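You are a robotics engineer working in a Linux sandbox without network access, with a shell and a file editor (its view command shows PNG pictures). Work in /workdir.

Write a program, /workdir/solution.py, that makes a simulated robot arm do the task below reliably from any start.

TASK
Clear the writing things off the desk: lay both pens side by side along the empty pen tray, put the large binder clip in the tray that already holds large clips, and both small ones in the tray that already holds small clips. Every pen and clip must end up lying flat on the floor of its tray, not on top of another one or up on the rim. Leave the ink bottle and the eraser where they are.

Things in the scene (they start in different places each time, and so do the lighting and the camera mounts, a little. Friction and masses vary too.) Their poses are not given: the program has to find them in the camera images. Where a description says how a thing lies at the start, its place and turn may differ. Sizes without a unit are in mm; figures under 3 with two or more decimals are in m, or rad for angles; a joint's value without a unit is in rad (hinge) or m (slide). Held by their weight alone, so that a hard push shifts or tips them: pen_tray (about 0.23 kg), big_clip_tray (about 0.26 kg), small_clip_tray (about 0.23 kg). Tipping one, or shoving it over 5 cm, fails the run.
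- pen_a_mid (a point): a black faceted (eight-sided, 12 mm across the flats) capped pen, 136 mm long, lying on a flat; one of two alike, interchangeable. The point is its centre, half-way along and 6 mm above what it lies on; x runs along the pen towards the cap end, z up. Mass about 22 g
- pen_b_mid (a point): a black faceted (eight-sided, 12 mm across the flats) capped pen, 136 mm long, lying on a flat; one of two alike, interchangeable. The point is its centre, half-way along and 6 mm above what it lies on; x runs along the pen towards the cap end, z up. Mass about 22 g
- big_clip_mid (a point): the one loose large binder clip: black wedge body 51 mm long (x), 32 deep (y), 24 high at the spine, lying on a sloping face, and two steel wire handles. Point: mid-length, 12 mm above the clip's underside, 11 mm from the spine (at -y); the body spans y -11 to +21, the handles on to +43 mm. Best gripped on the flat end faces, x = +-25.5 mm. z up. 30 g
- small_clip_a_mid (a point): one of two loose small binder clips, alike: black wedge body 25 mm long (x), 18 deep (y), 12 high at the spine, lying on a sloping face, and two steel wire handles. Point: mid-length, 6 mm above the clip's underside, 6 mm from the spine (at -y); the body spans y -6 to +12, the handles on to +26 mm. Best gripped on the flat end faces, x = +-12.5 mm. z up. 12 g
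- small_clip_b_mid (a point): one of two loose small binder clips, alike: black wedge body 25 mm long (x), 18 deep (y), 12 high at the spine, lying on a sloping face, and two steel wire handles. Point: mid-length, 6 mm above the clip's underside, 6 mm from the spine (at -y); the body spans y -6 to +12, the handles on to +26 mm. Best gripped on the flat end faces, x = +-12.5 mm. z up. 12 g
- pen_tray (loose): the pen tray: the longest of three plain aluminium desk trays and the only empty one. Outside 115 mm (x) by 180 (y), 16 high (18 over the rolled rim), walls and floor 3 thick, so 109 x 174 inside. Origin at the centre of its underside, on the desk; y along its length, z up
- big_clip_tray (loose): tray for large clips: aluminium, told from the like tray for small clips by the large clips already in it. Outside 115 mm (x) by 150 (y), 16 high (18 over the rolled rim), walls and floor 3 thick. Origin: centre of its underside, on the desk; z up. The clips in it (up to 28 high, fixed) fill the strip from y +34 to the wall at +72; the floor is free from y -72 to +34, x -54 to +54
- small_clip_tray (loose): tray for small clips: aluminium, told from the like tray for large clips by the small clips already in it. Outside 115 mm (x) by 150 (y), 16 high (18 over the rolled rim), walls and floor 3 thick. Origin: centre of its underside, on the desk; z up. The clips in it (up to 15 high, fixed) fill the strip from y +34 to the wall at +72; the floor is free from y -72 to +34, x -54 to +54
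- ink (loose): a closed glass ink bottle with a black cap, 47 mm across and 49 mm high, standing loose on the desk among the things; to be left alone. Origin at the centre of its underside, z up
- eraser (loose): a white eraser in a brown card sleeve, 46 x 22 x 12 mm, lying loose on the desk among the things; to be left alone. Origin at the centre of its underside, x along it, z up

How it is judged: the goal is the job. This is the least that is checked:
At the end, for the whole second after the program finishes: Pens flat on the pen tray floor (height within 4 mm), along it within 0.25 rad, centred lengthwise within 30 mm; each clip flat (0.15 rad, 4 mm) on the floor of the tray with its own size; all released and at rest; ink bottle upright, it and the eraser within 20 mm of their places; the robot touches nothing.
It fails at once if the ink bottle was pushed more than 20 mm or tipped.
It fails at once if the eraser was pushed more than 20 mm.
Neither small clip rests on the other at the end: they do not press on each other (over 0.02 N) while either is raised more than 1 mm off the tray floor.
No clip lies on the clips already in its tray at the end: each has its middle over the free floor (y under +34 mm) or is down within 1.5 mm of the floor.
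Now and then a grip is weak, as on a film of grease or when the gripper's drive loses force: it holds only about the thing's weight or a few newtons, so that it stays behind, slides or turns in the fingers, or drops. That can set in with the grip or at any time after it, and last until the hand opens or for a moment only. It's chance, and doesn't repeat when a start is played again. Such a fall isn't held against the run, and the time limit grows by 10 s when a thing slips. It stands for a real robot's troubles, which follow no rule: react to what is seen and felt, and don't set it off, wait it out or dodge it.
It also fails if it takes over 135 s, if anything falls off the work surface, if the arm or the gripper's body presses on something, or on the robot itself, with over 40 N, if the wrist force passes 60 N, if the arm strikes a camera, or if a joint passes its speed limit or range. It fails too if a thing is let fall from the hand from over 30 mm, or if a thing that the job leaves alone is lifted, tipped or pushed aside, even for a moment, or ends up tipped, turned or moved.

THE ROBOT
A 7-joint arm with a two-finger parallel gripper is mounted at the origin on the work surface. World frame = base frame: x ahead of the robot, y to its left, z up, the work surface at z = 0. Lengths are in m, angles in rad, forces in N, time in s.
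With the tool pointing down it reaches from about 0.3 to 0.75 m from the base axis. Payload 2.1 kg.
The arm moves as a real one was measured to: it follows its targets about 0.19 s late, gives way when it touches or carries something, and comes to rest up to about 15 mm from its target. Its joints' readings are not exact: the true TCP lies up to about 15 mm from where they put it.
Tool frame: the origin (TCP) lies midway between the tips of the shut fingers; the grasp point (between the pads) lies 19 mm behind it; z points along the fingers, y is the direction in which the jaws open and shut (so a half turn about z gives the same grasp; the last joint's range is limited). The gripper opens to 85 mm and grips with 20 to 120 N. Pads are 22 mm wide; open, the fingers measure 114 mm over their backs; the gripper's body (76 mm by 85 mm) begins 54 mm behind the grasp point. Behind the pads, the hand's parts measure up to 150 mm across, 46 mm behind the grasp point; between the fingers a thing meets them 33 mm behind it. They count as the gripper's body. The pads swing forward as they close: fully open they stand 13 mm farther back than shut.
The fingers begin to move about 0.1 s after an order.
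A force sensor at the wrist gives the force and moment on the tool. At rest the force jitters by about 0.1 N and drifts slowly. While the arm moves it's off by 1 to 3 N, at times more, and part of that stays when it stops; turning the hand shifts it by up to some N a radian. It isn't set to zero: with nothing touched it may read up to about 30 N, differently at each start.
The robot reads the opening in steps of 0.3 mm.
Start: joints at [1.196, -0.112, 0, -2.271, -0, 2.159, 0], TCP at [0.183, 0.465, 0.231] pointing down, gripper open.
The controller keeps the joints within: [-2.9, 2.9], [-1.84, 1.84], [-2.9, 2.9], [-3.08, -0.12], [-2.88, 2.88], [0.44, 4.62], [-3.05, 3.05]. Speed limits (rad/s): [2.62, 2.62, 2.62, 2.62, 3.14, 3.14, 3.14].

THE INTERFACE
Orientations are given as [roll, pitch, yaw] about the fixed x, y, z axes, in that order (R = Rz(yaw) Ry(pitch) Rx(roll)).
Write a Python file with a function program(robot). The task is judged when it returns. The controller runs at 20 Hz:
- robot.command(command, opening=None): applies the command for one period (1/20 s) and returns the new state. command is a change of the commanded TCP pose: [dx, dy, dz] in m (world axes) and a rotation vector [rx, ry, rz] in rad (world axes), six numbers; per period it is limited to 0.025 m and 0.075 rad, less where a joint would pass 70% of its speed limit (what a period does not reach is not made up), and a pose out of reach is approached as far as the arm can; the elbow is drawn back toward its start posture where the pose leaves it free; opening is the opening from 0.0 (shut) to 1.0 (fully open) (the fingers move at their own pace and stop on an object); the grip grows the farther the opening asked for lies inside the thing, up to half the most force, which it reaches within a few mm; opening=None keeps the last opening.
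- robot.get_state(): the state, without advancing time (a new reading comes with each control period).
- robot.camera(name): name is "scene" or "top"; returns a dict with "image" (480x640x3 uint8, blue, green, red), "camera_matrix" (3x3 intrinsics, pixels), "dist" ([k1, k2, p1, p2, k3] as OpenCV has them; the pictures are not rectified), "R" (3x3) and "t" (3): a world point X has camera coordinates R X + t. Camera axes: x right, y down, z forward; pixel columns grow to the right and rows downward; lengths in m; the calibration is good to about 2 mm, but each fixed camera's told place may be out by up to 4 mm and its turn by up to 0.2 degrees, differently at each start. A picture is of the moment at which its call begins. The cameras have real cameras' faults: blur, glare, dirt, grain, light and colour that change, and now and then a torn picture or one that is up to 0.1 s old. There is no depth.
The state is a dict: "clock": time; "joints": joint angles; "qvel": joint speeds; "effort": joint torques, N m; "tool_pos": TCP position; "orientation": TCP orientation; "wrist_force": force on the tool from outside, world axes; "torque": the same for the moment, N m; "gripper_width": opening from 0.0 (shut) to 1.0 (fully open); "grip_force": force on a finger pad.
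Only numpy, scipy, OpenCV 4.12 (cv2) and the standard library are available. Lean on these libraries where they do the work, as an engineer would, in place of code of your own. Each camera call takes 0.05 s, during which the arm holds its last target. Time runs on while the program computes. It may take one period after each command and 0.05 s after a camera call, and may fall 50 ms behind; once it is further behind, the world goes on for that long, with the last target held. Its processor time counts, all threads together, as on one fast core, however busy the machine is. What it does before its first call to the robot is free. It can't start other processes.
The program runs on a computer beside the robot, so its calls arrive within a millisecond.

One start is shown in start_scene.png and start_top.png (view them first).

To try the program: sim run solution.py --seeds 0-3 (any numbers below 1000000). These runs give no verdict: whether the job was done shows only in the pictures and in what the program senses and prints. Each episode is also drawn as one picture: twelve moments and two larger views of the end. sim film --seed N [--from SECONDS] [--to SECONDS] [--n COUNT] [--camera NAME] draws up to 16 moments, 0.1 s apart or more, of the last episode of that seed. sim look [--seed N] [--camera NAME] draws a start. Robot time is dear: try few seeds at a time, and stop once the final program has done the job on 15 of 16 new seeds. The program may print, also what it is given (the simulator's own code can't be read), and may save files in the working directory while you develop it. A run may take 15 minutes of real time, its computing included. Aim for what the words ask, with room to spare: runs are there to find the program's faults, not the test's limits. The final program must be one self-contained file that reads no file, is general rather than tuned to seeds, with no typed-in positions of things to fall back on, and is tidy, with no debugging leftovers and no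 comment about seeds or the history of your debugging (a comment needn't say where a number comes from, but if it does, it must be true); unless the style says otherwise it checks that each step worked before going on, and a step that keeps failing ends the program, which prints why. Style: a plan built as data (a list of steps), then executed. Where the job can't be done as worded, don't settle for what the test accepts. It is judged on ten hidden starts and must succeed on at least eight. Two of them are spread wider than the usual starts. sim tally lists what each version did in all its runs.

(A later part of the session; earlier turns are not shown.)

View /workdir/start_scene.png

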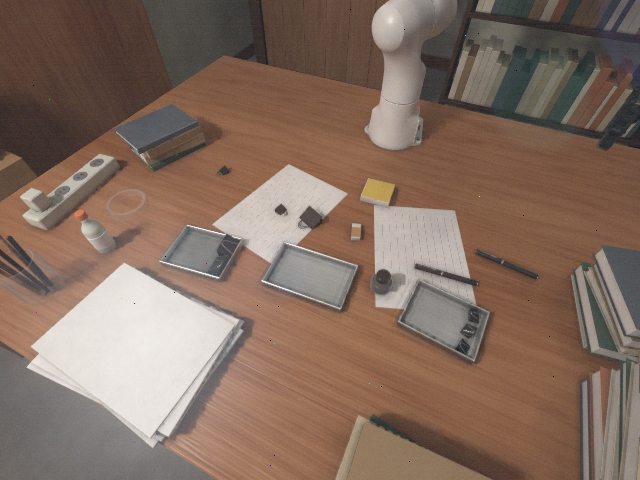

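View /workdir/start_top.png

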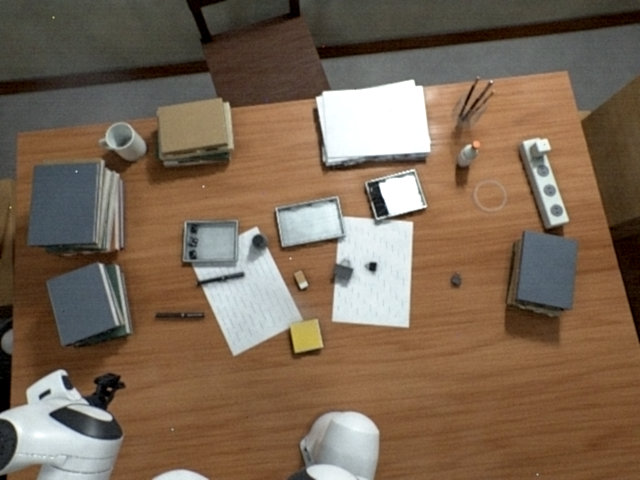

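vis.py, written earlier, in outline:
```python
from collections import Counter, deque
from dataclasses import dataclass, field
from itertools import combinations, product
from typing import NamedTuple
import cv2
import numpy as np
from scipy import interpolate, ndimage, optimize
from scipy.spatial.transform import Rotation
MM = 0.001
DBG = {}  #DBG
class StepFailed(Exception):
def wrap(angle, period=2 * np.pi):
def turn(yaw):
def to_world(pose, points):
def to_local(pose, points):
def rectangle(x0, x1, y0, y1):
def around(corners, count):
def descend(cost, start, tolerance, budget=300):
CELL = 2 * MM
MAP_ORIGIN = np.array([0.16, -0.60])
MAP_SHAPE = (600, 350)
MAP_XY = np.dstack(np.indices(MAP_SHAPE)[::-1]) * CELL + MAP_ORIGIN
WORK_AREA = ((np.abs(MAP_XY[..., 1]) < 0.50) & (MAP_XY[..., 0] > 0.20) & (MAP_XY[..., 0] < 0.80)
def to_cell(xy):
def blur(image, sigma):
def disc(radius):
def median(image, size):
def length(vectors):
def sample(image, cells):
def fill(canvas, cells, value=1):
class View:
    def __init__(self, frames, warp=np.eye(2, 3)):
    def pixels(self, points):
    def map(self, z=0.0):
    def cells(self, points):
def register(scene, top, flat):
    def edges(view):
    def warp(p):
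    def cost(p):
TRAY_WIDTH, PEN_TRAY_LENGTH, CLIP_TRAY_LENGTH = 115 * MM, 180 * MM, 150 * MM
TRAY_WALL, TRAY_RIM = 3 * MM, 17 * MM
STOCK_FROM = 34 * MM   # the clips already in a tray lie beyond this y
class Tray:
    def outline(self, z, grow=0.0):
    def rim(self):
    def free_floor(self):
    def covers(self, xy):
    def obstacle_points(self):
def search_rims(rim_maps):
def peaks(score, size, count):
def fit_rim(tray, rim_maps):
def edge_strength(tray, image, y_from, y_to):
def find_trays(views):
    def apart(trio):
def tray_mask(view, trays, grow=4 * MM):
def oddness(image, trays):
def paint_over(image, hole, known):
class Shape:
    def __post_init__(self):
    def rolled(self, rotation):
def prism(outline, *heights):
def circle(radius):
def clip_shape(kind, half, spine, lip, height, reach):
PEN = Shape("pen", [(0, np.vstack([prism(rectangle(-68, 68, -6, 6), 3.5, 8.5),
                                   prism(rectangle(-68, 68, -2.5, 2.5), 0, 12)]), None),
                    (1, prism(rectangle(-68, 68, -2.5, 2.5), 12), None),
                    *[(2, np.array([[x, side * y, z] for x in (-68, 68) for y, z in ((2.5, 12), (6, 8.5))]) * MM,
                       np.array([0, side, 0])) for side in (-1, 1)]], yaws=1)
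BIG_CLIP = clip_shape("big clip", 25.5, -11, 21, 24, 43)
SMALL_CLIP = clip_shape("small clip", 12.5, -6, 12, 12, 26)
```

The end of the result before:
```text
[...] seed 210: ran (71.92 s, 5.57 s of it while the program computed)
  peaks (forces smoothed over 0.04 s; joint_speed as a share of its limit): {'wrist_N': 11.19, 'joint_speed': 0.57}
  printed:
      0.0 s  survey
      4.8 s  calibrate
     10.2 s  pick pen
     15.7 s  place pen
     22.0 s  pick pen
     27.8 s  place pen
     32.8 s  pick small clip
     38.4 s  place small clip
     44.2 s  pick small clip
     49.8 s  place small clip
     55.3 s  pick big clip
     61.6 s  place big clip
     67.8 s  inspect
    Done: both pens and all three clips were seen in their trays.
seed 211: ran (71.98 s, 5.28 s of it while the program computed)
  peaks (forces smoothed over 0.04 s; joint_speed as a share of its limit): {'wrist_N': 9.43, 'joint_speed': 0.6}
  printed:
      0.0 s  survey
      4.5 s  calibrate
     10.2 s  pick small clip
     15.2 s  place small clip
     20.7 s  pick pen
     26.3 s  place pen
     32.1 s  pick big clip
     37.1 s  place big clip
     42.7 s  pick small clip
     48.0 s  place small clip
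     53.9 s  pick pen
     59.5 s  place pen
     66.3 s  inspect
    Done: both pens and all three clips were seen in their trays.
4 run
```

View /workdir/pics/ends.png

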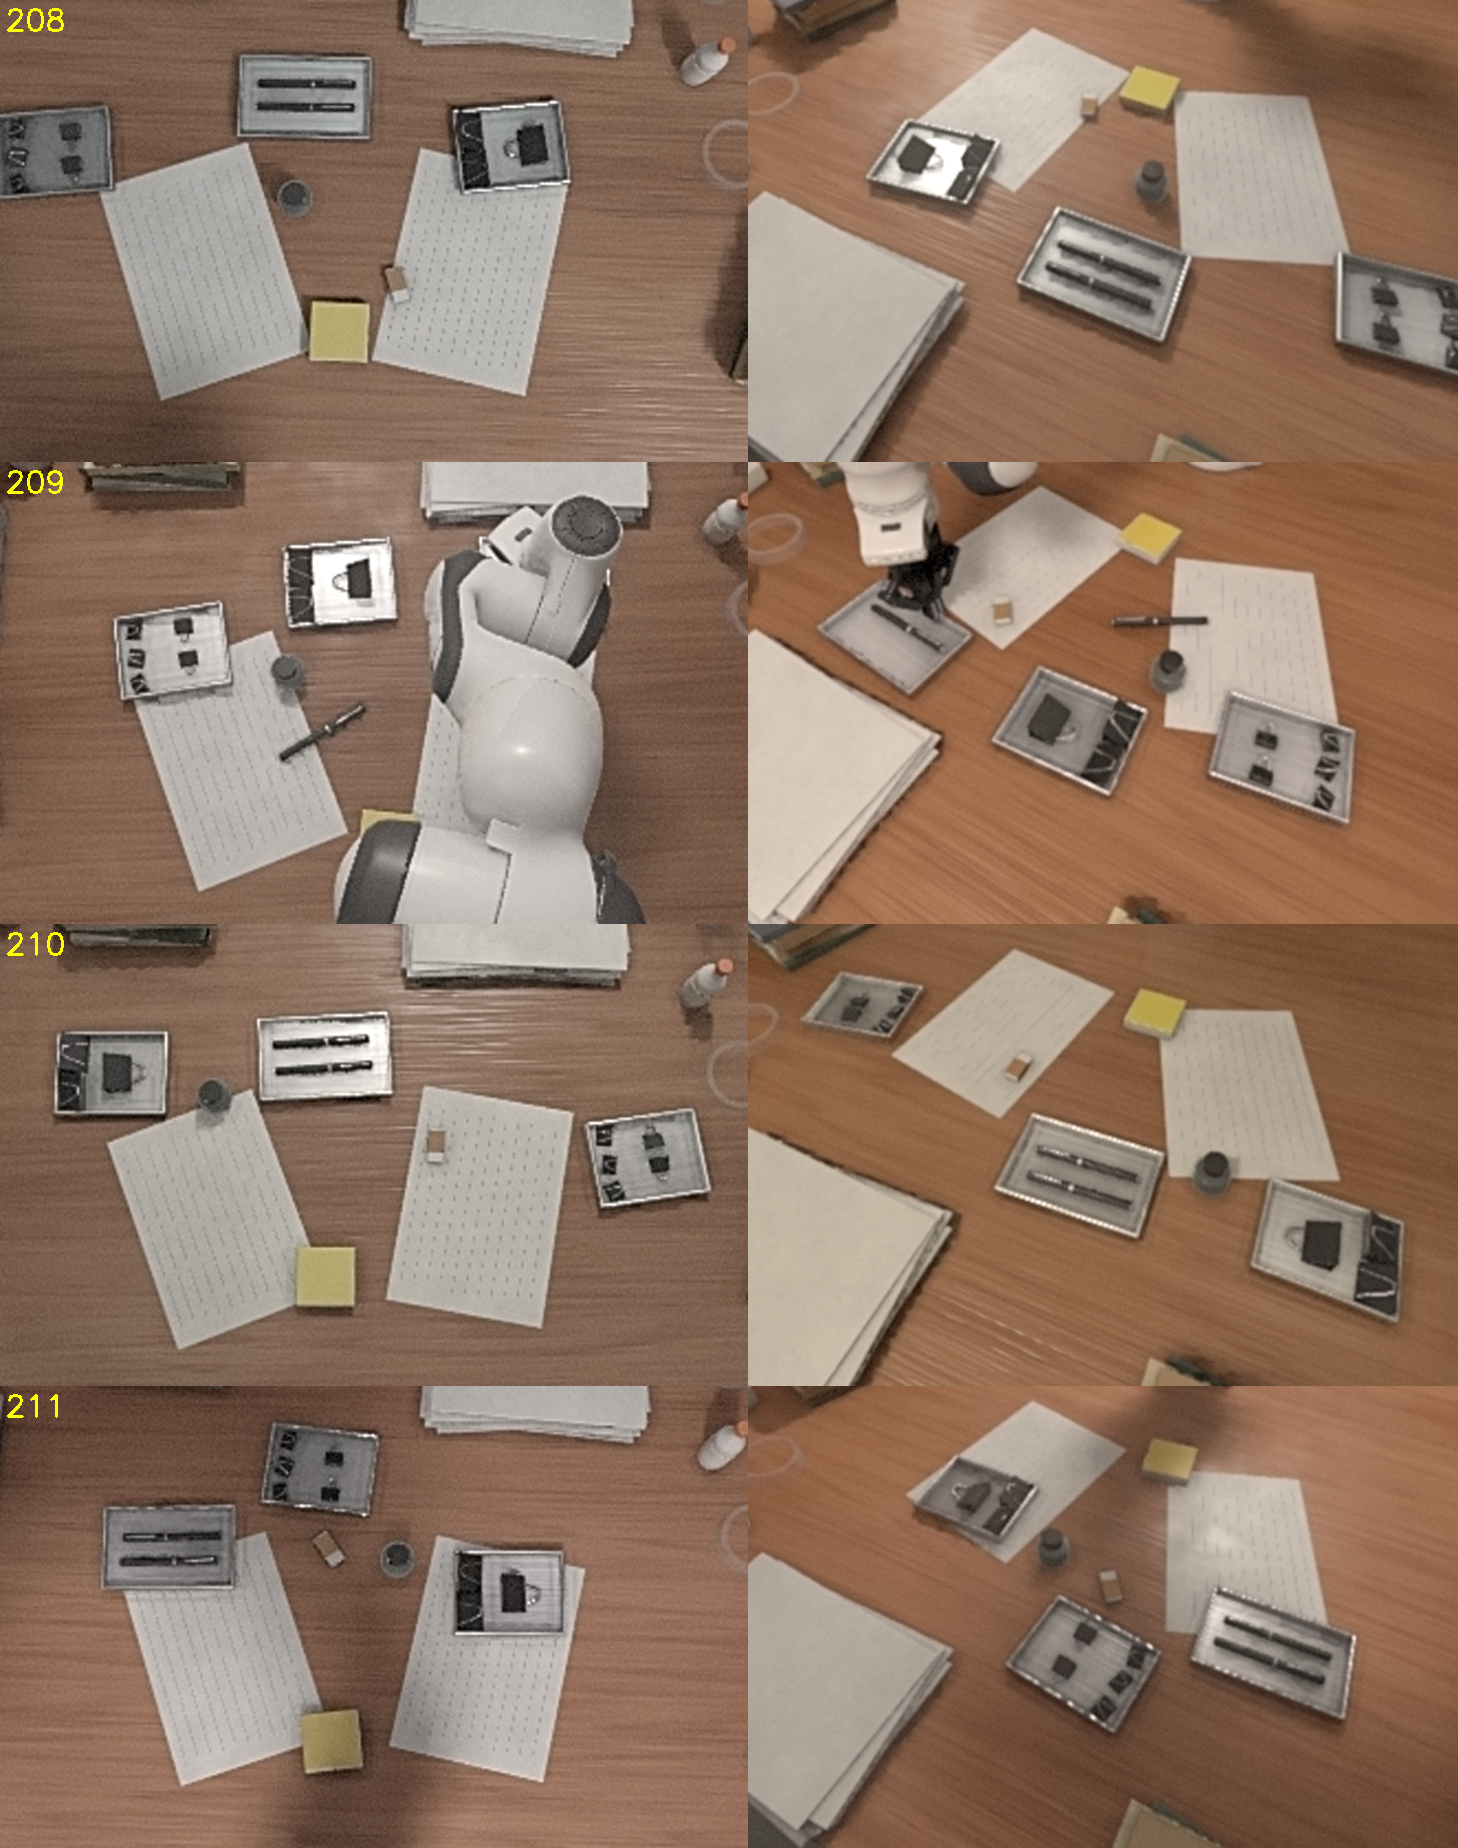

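```bash
cd /workdir; sim film --seed 209 --from 54 --to 76 --n 16 --camera scene; sim tally | tail -2
```

```text
picture: /workdir/pics/part_2_209.png
version 15, staged.py: 1 runs, on seeds 112; peak wrist force 9 N, highest fall 1 mm, largest shift of a thing to be left alone 0 mm
version 16, solution.py as it stands: 12 runs, on seeds 200-211; peak wrist force 16 N, highest fall 0 mm, largest shift of a thing to be left alone 0 mm
```

View /workdir/pics/part_2_209.png

```bash
cd /workdir; cp $(ls -t pics/film_*_209.png | head -1) pics/f209.png; cat show.py util.py; ls *.py
```

View /workdir/pics/f209.png

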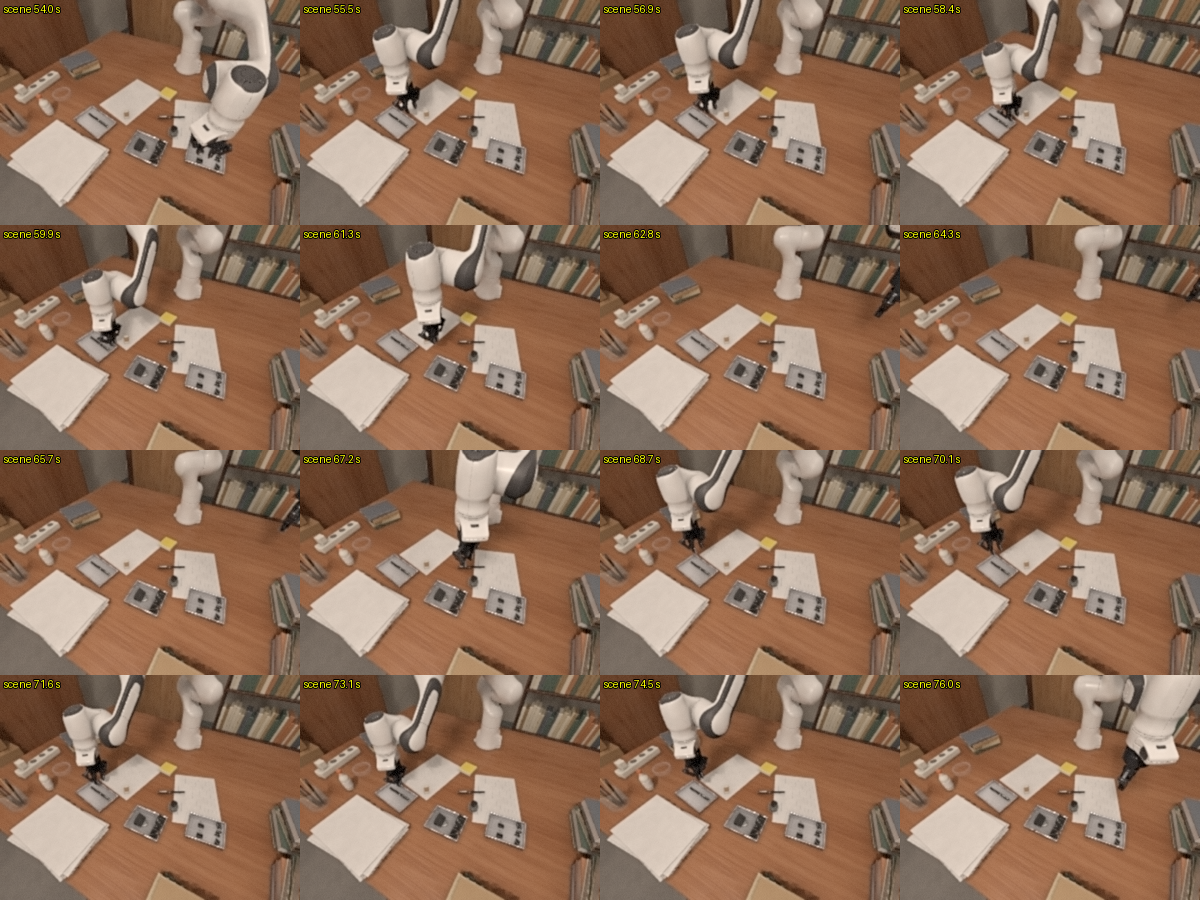

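```text
import pickle,sys,cv2,numpy as np
d=pickle.load(open(f'data/run{sys.argv[1]}.pkl','rb')); T=[]
for im,parts,sc in d['hand'][:14]:
    c=np.vstack(parts[:2]).mean(0); k=3.5;n=270
    im=cv2.warpAffine(im,np.array([[k,0,n/2-k*c[0]],[0,k,n/2-k*c[1]]]),(n,n))
    for p in parts[:4]: cv2.polylines(im,[cv2.convexHull(np.int32(((p-c)*k+n/2)*16))],True,(0,255,0),1,shift=4)
    cv2.putText(im,f'{sc:.2f}',(5,260),0,.6,(0,0,255),2);T.append(im)
T+=[T[0]*0]*(-len(T)%7); H=np.vstack([np.hstack(T[i:i+7]) for i in range(0,len(T),7)]); T=[]
for L in d['looks'][:6]:
    for im,dk,pts,*_ in L:
        im=im.copy()
        for p in pts: cv2.polylines(im,[cv2.convexHull(np.int32(p*16))],True,(0,255,0),1,shift=4)
        T.append(im[40:560,20:335])
T+=[T[0]*0]*(-len(T)%6); cv2.imwrite('pics/show.png',np.vstack([H]+[np.hstack(T[i:i+6]) for i in range(0,len(T),6)]))
import numpy as np, cv2, pickle
def load(s): return pickle.load(open(f'data/s{s}.pkl','rb'))
def proj(c,P):
    P=np.asarray(P,float); X=P@np.array(c['R']).T+c['t']; x=X[...,:2]/X[...,2:]
    r=(x**2).sum(-1,keepdims=True); d=c['dist']; x=x*(1+d[0]*r+d[1]*r*r); K=np.array(c['camera_matrix'])
    return x*K[0,0]+K[:2,2]
def ortho(c,img,z=0,res=.001,x=(.2,.8),y=(-.5,.5)):
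    X,Y=np.meshgrid(np.arange(x[1],x[0],-res),np.arange(y[1],y[0],-res),indexing='ij')
    uv=proj(c,np.stack([X,Y,X*0+z],-1)).astype(np.float32)
    return cv2.remap(img,uv,None,cv2.INTER_CUBIC)
def med(l): return np.median([c['image'] for c in l],0).astype(np.uint8)
dbg.py
dev.py
ends.py
exp1.py
exp2.py
grab.py
lib.py
plog.py
show.py
solution.py
stage.py
staged.py
t1.py
t10.py
t11.py
t2.py
t3.py
t4.py
t5.py
t6.py
t7.py
t8.py
t9.py
util.py
v0.py
v1.py
v2.py
v3.py
v4.py
v5.py
vis.py
zoom.py
```

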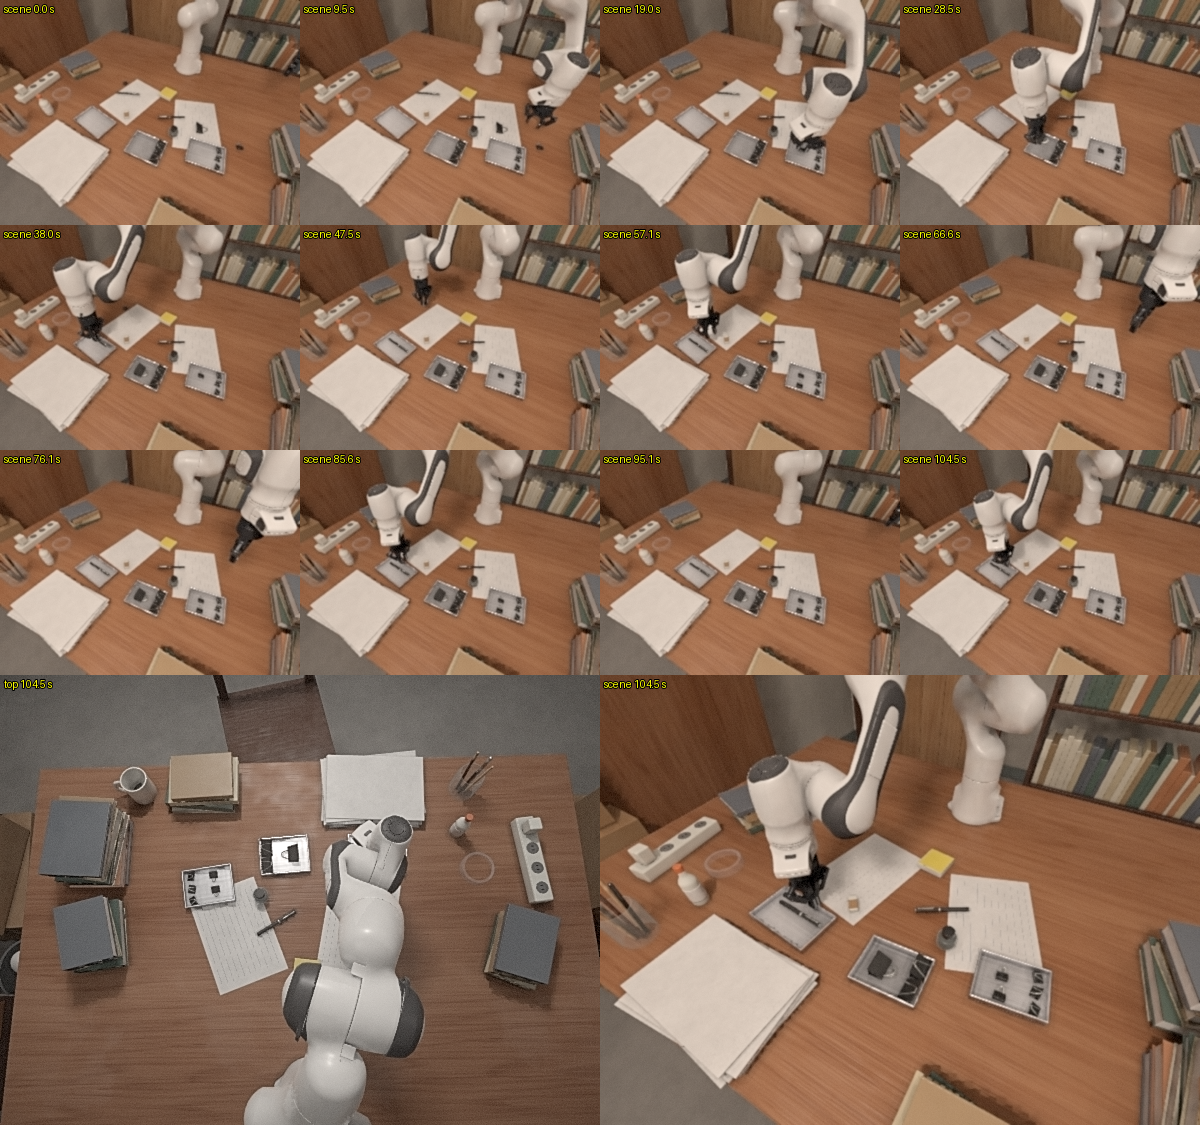

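```bash
cd /workdir; cat grab.py; ls data | head -5; python3 - <<'E'
import re,numpy as np
R=[l for l in open('t4.out')]
for k,i in (('p',1),('b',0),('s',1),('e',0)):
    v=[(eval(re.search(k+r'(\[.*?\])',l).group(1))+[0,0],l.split()[0]) for l in R]
    print(k,sorted(v,key=lambda x:x[0][i])[:8])
E
```

```text
import numpy as np, pickle, os, time
def program(robot):
    d={'scene':[],'top':[]}
    for i in range(6):
        for n in d: d[n].append(robot.camera(n))
    d['state']=robot.get_state()
    k=int(abs(d['top'][0]['t'][0])*1e7)%100000
    pickle.dump(d,open(f'data/g_{k}.pkl','wb'))
    print('KEY',k)
    np.set_printoptions(precision=4,suppress=True)
    for n in ('scene','top'):
        c=d[n][0]; print(n,c['camera_matrix'],c['dist'],-np.array(c['R']).T@c['t'],np.array(c['R'])[2])
    print(d['state'])
exp1.pkl
final_200.txt
final_204.txt
final_208.txt
fit0.pkl
p [([0.25, 0.08, -0.0, 0, 0], '27'), ([1.29, 0.12, 0.02, 0, 0], '28'), ([1.42, 0.16, 0.06, 0, 0], '71'), ([0.95, 0.16, -0.01, 0, 0], '83'), ([0.84, 0.2, -0.01, 0, 0], '8'), ([0.62, 0.21, -0.0, 0, 0], '58'), ([0.68, 0.21, -0.01, 0, 0], '79'), ([0.96, 0.22, -0.01, 0, 0], '15')]
b [([0.46, 0.42, -0.07, 0, 0], '46'), ([0.47, 0.13, 0.01, 0, 0], '51'), ([0.53, 0.21, 0.18, 0, 0], '42'), ([0.63, 0.38, -0.0, 0, 0], '83'), ([0.72, 0.51, -0.21, 0, 0], '90'), ([0.74, 0.73, -0.19, 0, 0], '73'), ([0.76, 0.53, 0.02, 0, 0], '0'), ([0.78, 0.75, -0.0, 0, 0], '47')]
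s [([1.32, 0.27, 0.25, 0, 0], '73'), ([1.41, 0.32, 0.03, 0, 0], '20'), ([1.88, 0.39, 0.16, 0, 0], '8'), ([1.06, 0.43, 0.22, 0, 0], '62'), ([1.52, 0.47, 0.0, 0, 0], '42'), ([1.42, 0.5, 0.06, 0, 0], '85'), ([1.39, 0.53, 0.23, 0, 0], '64'), ([1.86, 0.54, 0.22, 0, 0], '11')]
e [([1.78, 1.58, 0, 0], '72'), ([1.93, 1.55, 0, 0], '44'), ([2.09, 1.4, 0, 0], '81'), ([2.19, 1.68, 0, 0], '39'), ([2.26, 1.58, 0, 0], '40'), ([2.29, 1.79, 0, 0], '21'), ([2.32, 1.96, 0, 0], '83'), ([2.39, 1.44, 0, 0], '78')]
```

```bash
cd /workdir; cat > grab.sh <<'E'
sim run grab.py --seeds $1 > g.txt
awk '/^seed .*:/{s=$2;sub(":","",s)} /KEY/{print "mv data/g_"$2".pkl data/s"s".pkl"}' g.txt | sh
E
sh grab.sh 209; cat > t12.py <<'E'
from vis import *
import util,sys
rows=[]
for s in map(int,sys.argv[1:]):
    d=util.load(s); V=[View(d[n][:5]) for n in('scene','top')]
    tr=find_trays(V); S=[first_sight(v,g,tr.values()) for v,g in zip(V,CAMERA_BLUR.values())]
    area = WORK_AREA & (length(MAP_XY) < 0.73) & (tray_mask(S[1].view, tr.values(), 11 * MM) == 0)
    find_note_pad(S); F=[]
    for xy,yaw in spots(S,PEN,4,area):
        t=fit_thing(S,PEN,xy,yaw); F.append(t); P=[Patch(x,[t]) for x in S]
        print(s,xy.round(3),round(yaw,2),t.pose.round(3),round(t.score,2),[round(float(p.explain(t)),2) for p in P],[round(float(p.contrast(t)),2) for p in P])
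    T=[]
    for x in S:
        im=x.image.astype(np.uint8).copy()
        for t in F: cv2.polylines(im,[cv2.convexHull(np.int32(x.view.cells(t.world(PEN.points))*16))],True,(0,255,0),1,shift=4)
        dk=np.dstack([x.dark*255]*3).astype(np.uint8); dk[...,0]|=np.uint8(~x.bare*80)
        T+=[im[80:520,20:335],dk[80:520,20:335]]
    rows.append(cv2.resize(np.hstack(T),None,fx=1.4,fy=1.4))
cv2.imwrite('pics/show.png',np.vstack(rows))
E
python3 t12.py 209 27 28
```

View /workdir/pics/show.png

```text
209 [ 0.404 -0.204] 1.95 [ 0.407 -0.207  1.963] 0.58 [1.06, 0.57] [0.45, 0.26]
209 [ 0.584 -0.192] 1.4 [ 0.584 -0.193  1.373] 0.28 [1.41, 0.32] [0.3, 0.02]
209 [0.448 0.22 ] 0.35 [0.473 0.186 0.251] -0.0 [-0.09, -0.25] [0.01, 0.01]
209 [0.468 0.228] 0.35 [0.463 0.227 0.322] -0.05 [-0.15, -0.16] [0.19, 0.16]
27 [0.548 0.12 ] 1.33 [0.55  0.119 1.297] 0.25 [0.47, 0.3] [0.46, 0.17]
27 [0.312 0.372] 1.19 [0.306 0.373 1.24 ] 0.08 [0.23, 0.43] [0.11, 0.13]
27 [ 0.504 -0.056] 0.14 [ 0.496 -0.054  0.191] -0.01 [-0.17, 0.09] [0.16, 0.12]
27 [ 0.512 -0.012] 2.37 [ 0.496 -0.051 -3.088] -0.0 [-0.17, 0.11] [0.1, 0.06]
28 [ 0.42  -0.232] 2.3 [ 0.422 -0.232  2.332] 1.29 [1.24, 1.31] [0.6, 0.41]
28 [0.488 0.044] 0.91 [0.48  0.044 0.976] 0.12 [0.16, 0.77] [0.1, 0.14]
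28 [ 0.54  -0.248] 1.61 [ 0.537 -0.286  1.489] -0.01 [-0.02, -0.12] [0.13, 0.06]
28 [0.452 0.184] 1.47 [0.465 0.167 1.894] 0.02 [0.02, 0.14] [0.11, 0.16]
```

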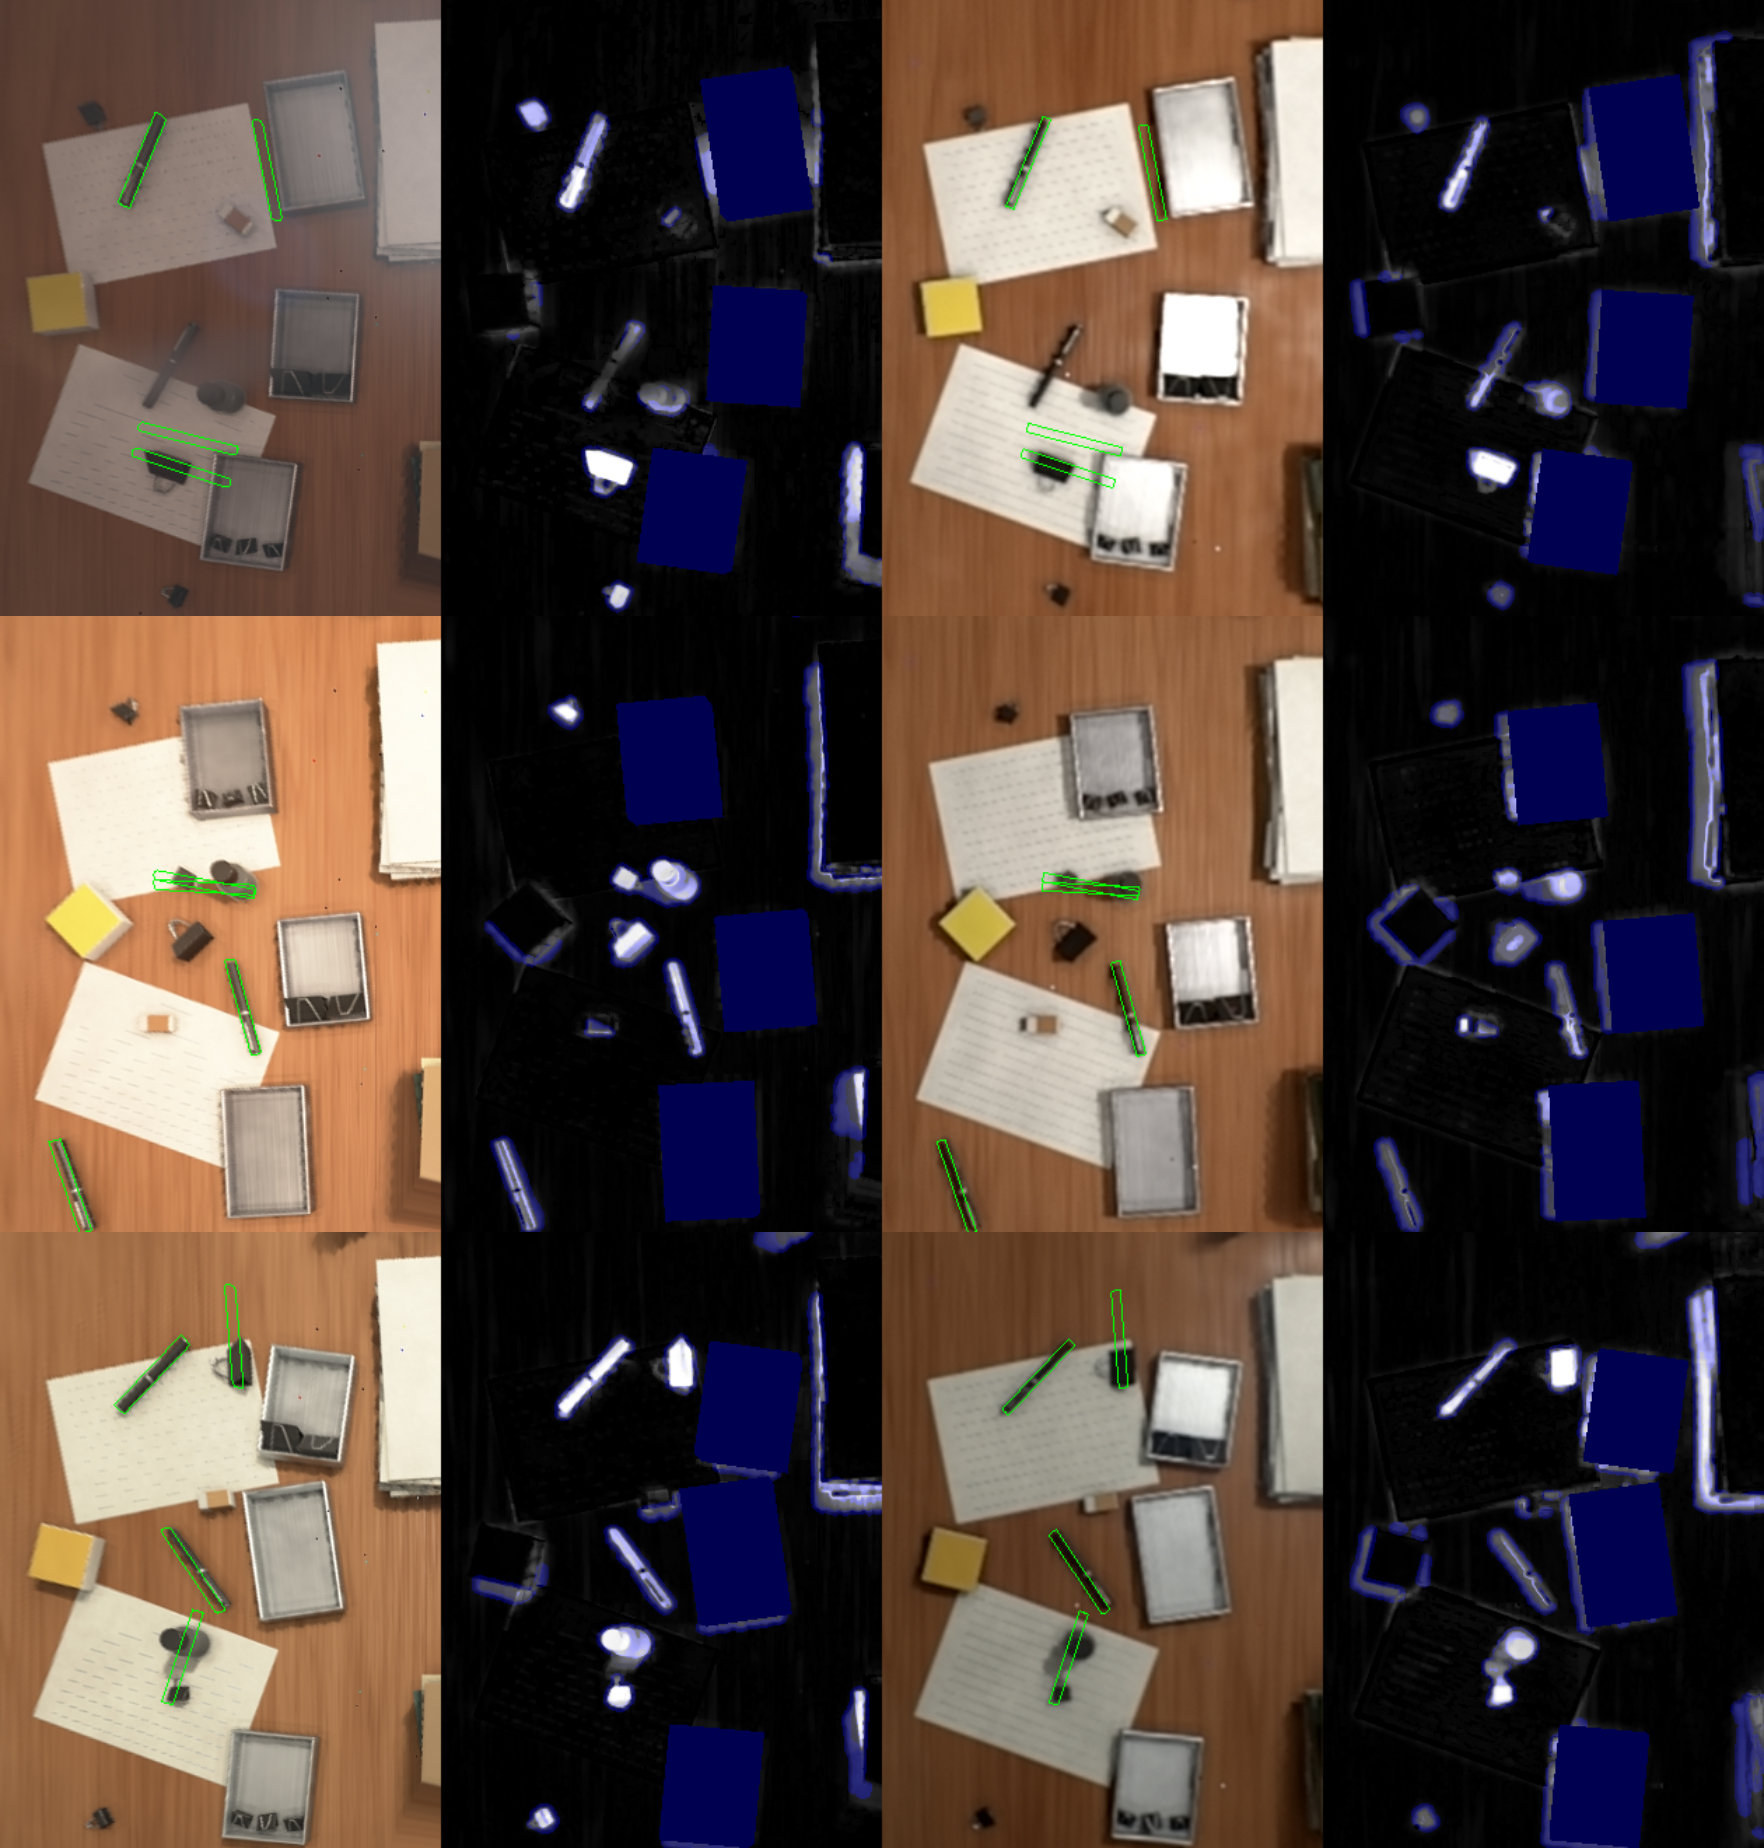

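```bash
cd /workdir; cat > t13.py <<'E'
from vis import *
import util,sys,pickle
from multiprocessing import Pool
F=pickle.load(open('data/fit0_old.pkl','rb'))
def run(s):
    d=util.load(s); V=[View(d[n][:5]) for n in('scene','top')]
    tr=find_trays(V); S=[first_sight(v,g,tr.values()) for v,g in zip(V,CAMERA_BLUR.values())]
    out=[]
    for k,p in F[s][0]:
        if k!='pen': continue
        t0=Thing(PEN,p); P=[Patch(x,[t0]) for x in S]
        e0=[float(q.explain(t0)) for q in P]; c0=[float(q.contrast(t0)) for q in P]
        g=[Thing(PEN,np.r_[to_world(p,[0,y*MM]),p[2]+a]) for y in np.arange(-8,8.1,1) for a in np.arange(-.09,.091,.015)]
        b=max(g,key=lambda t:sum(q.contrast(t) for q in P)); P=[Patch(x,[b]) for x in S]
        out.append((s,round(to_local(p,b.pose)[1]/MM),round(b.pose[2]-p[2],3),np.round(e0,2),np.round(c0,2),np.round([q.explain(b) for q in P],2),np.round([q.contrast(b) for q in P],2)))
    return out
R=sum(Pool(4).map(run,range(96)),[])
print(np.bincount([abs(r[1]) for r in R]))
for r in R:
    if abs(r[1])>2 or abs(r[2])>.04: print(*r)
E
OMP_NUM_THREADS=1 python3 t13.py
```

```text
[78 87 17  3  5  0  0  1  1]
4 -4 0.015 [0.59 1.35] [0.33 0.51] [1.05 0.63] [0.61 0.37]
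7 4 0.015 [0.77 0.65] [0.43 0.16] [0.77 0.46] [0.61 0.16]
11 3 -0.045 [0.95 0.03] [0.55 0.12] [ 0.56 -0.08] [0.51 0.28]
27 -7 -0.045 [0.23 0.43] [0.11 0.13] [0.51 0.07] [0.35 0.12]
28 -8 -0.045 [0.16 0.77] [0.1  0.14] [0.42 0.15] [0.42 0.15]
44 -4 -0.045 [0.27 0.75] [0.19 0.4 ] [0.43 0.55] [0.47 0.31]
58 -4 0.075 [0.4  0.51] [0.26 0.2 ] [0.37 0.22] [0.41 0.14]
69 -4 0.015 [0.71 1.08] [0.35 0.21] [0.71 0.76] [0.47 0.27]
81 -3 0.015 [0.69 0.51] [0.37 0.37] [0.8  0.27] [0.54 0.34]
94 -3 -0.015 [0.61 1.64] [0.32 0.45] [1.03 0.8 ] [0.52 0.36]
```

```bash
cd /workdir; cat > t14.py <<'E'
from vis import *
import util,sys,pickle
np.set_printoptions(precision=2,suppress=True,linewidth=200)
F=pickle.load(open('data/fit0_old.pkl','rb')); rows=[]
for s in (27,28,44,58,4):
    d=util.load(s); V=[View(d[n][:5]) for n in('scene','top')]
    tr=find_trays(V); S=[first_sight(v,g,tr.values()) for v,g in zip(V,CAMERA_BLUR.values())]; T=[]
    for k,p in F[s][0]:
        if k!='pen': continue
        t0=Thing(PEN,p); P=[Patch(x,[Thing(PEN,np.r_[to_world(p,[0,y]),p[2]]) for y in(-.008,.008)]) for x in S]
        G=[max([Thing(PEN,np.r_[to_world(p,[0,y*MM]),p[2]+a]) for a in np.arange(-.09,.091,.015)],key=lambda t:sum(q.explain(t) for q in P)) for y in np.arange(-10,10.1,2)]
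        print(s,p); print(np.array([[q.explain(t) for t in G] for q in P]+[[q.contrast(t) for t in G] for q in P]))
        for x in S:
            c=x.view.cells(t0.world(PEN.middle)); k=4.5;n=360
            im=cv2.warpAffine(x.image.astype(np.uint8),np.array([[k,0,n/2-k*c[0]],[0,k,n/2-k*c[1]]]),(n,n))
            cv2.polylines(im,[cv2.convexHull(np.int32(((x.view.cells(t0.world(PEN.body))-c)*k+n/2)*16))],True,(0,255,0),1,shift=4);T.append(im)
    rows.append(np.hstack(T))
cv2.imwrite('pics/show.png',np.vstack(rows))
E
python3 t14.py
```

View /workdir/pics/show.png

```text
27 [0.55 0.12 1.3 ]
[[ 0.01  0.09  0.19  0.29  0.42  0.49  0.17  0.06 -0.11 -0.23 -0.29]
 [-0.14 -0.09 -0.05  0.02  0.14  0.31  0.55  0.55  0.59  0.57  0.45]
 [ 0.12  0.22  0.32  0.42  0.49  0.51  0.45  0.34  0.23  0.11  0.01]
 [ 0.01  0.01  0.04  0.11  0.18  0.23  0.28  0.29  0.3   0.28  0.23]]
27 [0.31 0.37 1.24]
[[ 0.23  0.43  0.47  0.2   0.17  0.21  0.15  0.09  0.04  0.01 -0.  ]
 [ 0.04  0.04  0.19  0.32  0.38  0.42  0.48  0.55  0.4   0.23  0.13]
 [ 0.37  0.39  0.38  0.33  0.26  0.18  0.1   0.04  0.01  0.01  0.01]
 [ 0.12  0.15  0.18  0.19  0.2   0.19  0.17  0.13  0.09  0.05  0.01]]
28 [ 0.42 -0.23  2.33]
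[[ 0.46  0.69  0.95  1.06  1.24  1.18  0.73  0.43  0.25  0.08 -0.07]
 [-0.01  0.17  0.41  0.61  0.89  1.28  1.28  0.8   0.41  0.14 -0.02]
 [ 0.37  0.48  0.59  0.67  0.69  0.65  0.55  0.42  0.29  0.16  0.01]
 [ 0.01  0.06  0.18  0.3   0.41  0.47  0.48  0.43  0.34  0.24  0.1 ]]
28 [0.48 0.04 0.98]
[[ 0.31  0.37  0.36  0.26  0.23  0.18  0.07  0.02 -0.03 -0.06 -0.06]
 [-0.01  0.19  0.35  0.47  0.59  0.7   0.73  0.54  0.34  0.22  0.13]
 [ 0.44  0.46  0.43  0.36  0.28  0.19  0.08  0.01  0.01  0.01  0.01]
 [ 0.17  0.21  0.23  0.24  0.23  0.2   0.16  0.11  0.06  0.01  0.01]]
44 [0.31 0.35 2.57]
[[ 0.37  0.55  0.62  0.48  0.36  0.28  0.13 -0.02 -0.03 -0.06 -0.06]
 [ 0.03  0.09  0.3   0.54  0.61  0.72  0.78  0.66  0.38  0.23  0.09]
 [ 0.5   0.59  0.61  0.54  0.42  0.29  0.16  0.02  0.01  0.01  0.01]
 [ 0.14  0.23  0.33  0.42  0.47  0.49  0.47  0.4   0.29  0.17  0.07]]
44 [0.45 0.03 0.37]
[[0.14 0.27 0.41 0.52 0.59 0.68 0.52 0.36 0.24 0.2  0.06]
 [0.28 0.43 0.48 0.52 0.54 0.57 0.45 0.27 0.27 0.22 0.2 ]
 [0.13 0.25 0.37 0.45 0.5  0.49 0.43 0.33 0.21 0.09 0.01]
 [0.11 0.21 0.29 0.34 0.36 0.35 0.32 0.26 0.2  0.12 0.04]]
58 [ 0.38 -0.27  2.91]
[[0.21 0.43 0.54 0.65 0.73 0.7  0.6  0.53 0.37 0.24 0.12]
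 [0.15 0.3  0.37 0.43 0.6  0.8  0.85 0.63 0.36 0.2  0.16]
 [0.01 0.12 0.27 0.39 0.49 0.55 0.6  0.59 0.51 0.4  0.28]
 [0.01 0.03 0.13 0.23 0.3  0.35 0.36 0.34 0.29 0.23 0.15]]
58 [0.52 0.09 2.25]
[[ 0.35  0.39  0.48  0.52  0.63  0.39  0.15  0.01 -0.09 -0.14 -0.16]
 [-0.21 -0.05  0.06  0.16  0.24  0.56  0.72  0.69  0.61  0.4   0.21]
 [ 0.37  0.43  0.47  0.47  0.41  0.32  0.2   0.09  0.01  0.01  0.01]
 [ 0.02  0.08  0.13  0.18  0.22  0.25  0.26  0.24  0.21  0.17  0.13]]
4 [ 0.53 -0.19  1.8 ]
[[ 0.7   0.87  1.07  1.05  0.75  0.55  0.38  0.18  0.1   0.05 -0.02]
 [ 0.01  0.18  0.38  0.61  0.92  1.3   0.97  0.59  0.43  0.32  0.16]
 [ 0.62  0.71  0.73  0.69  0.58  0.44  0.28  0.11  0.01  0.01  0.01]
 [ 0.06  0.2   0.33  0.45  0.54  0.57  0.54  0.44  0.31  0.17  0.03]]
4 [0.33 0.3  0.21]
[[-0.09  0.07  0.32  0.18  0.23  0.5   0.22  0.06 -0.05  0.05 -0.03]
 [ 0.04  0.34  0.44  0.48  0.63  0.76  0.5   0.28  0.17  0.09 -0.02]
 [ 0.03  0.16  0.26  0.36  0.43  0.49  0.46  0.35  0.25  0.13  0.03]
 [ 0.07  0.12  0.17  0.21  0.23  0.23  0.2   0.16  0.12  0.06  0.01]]
```

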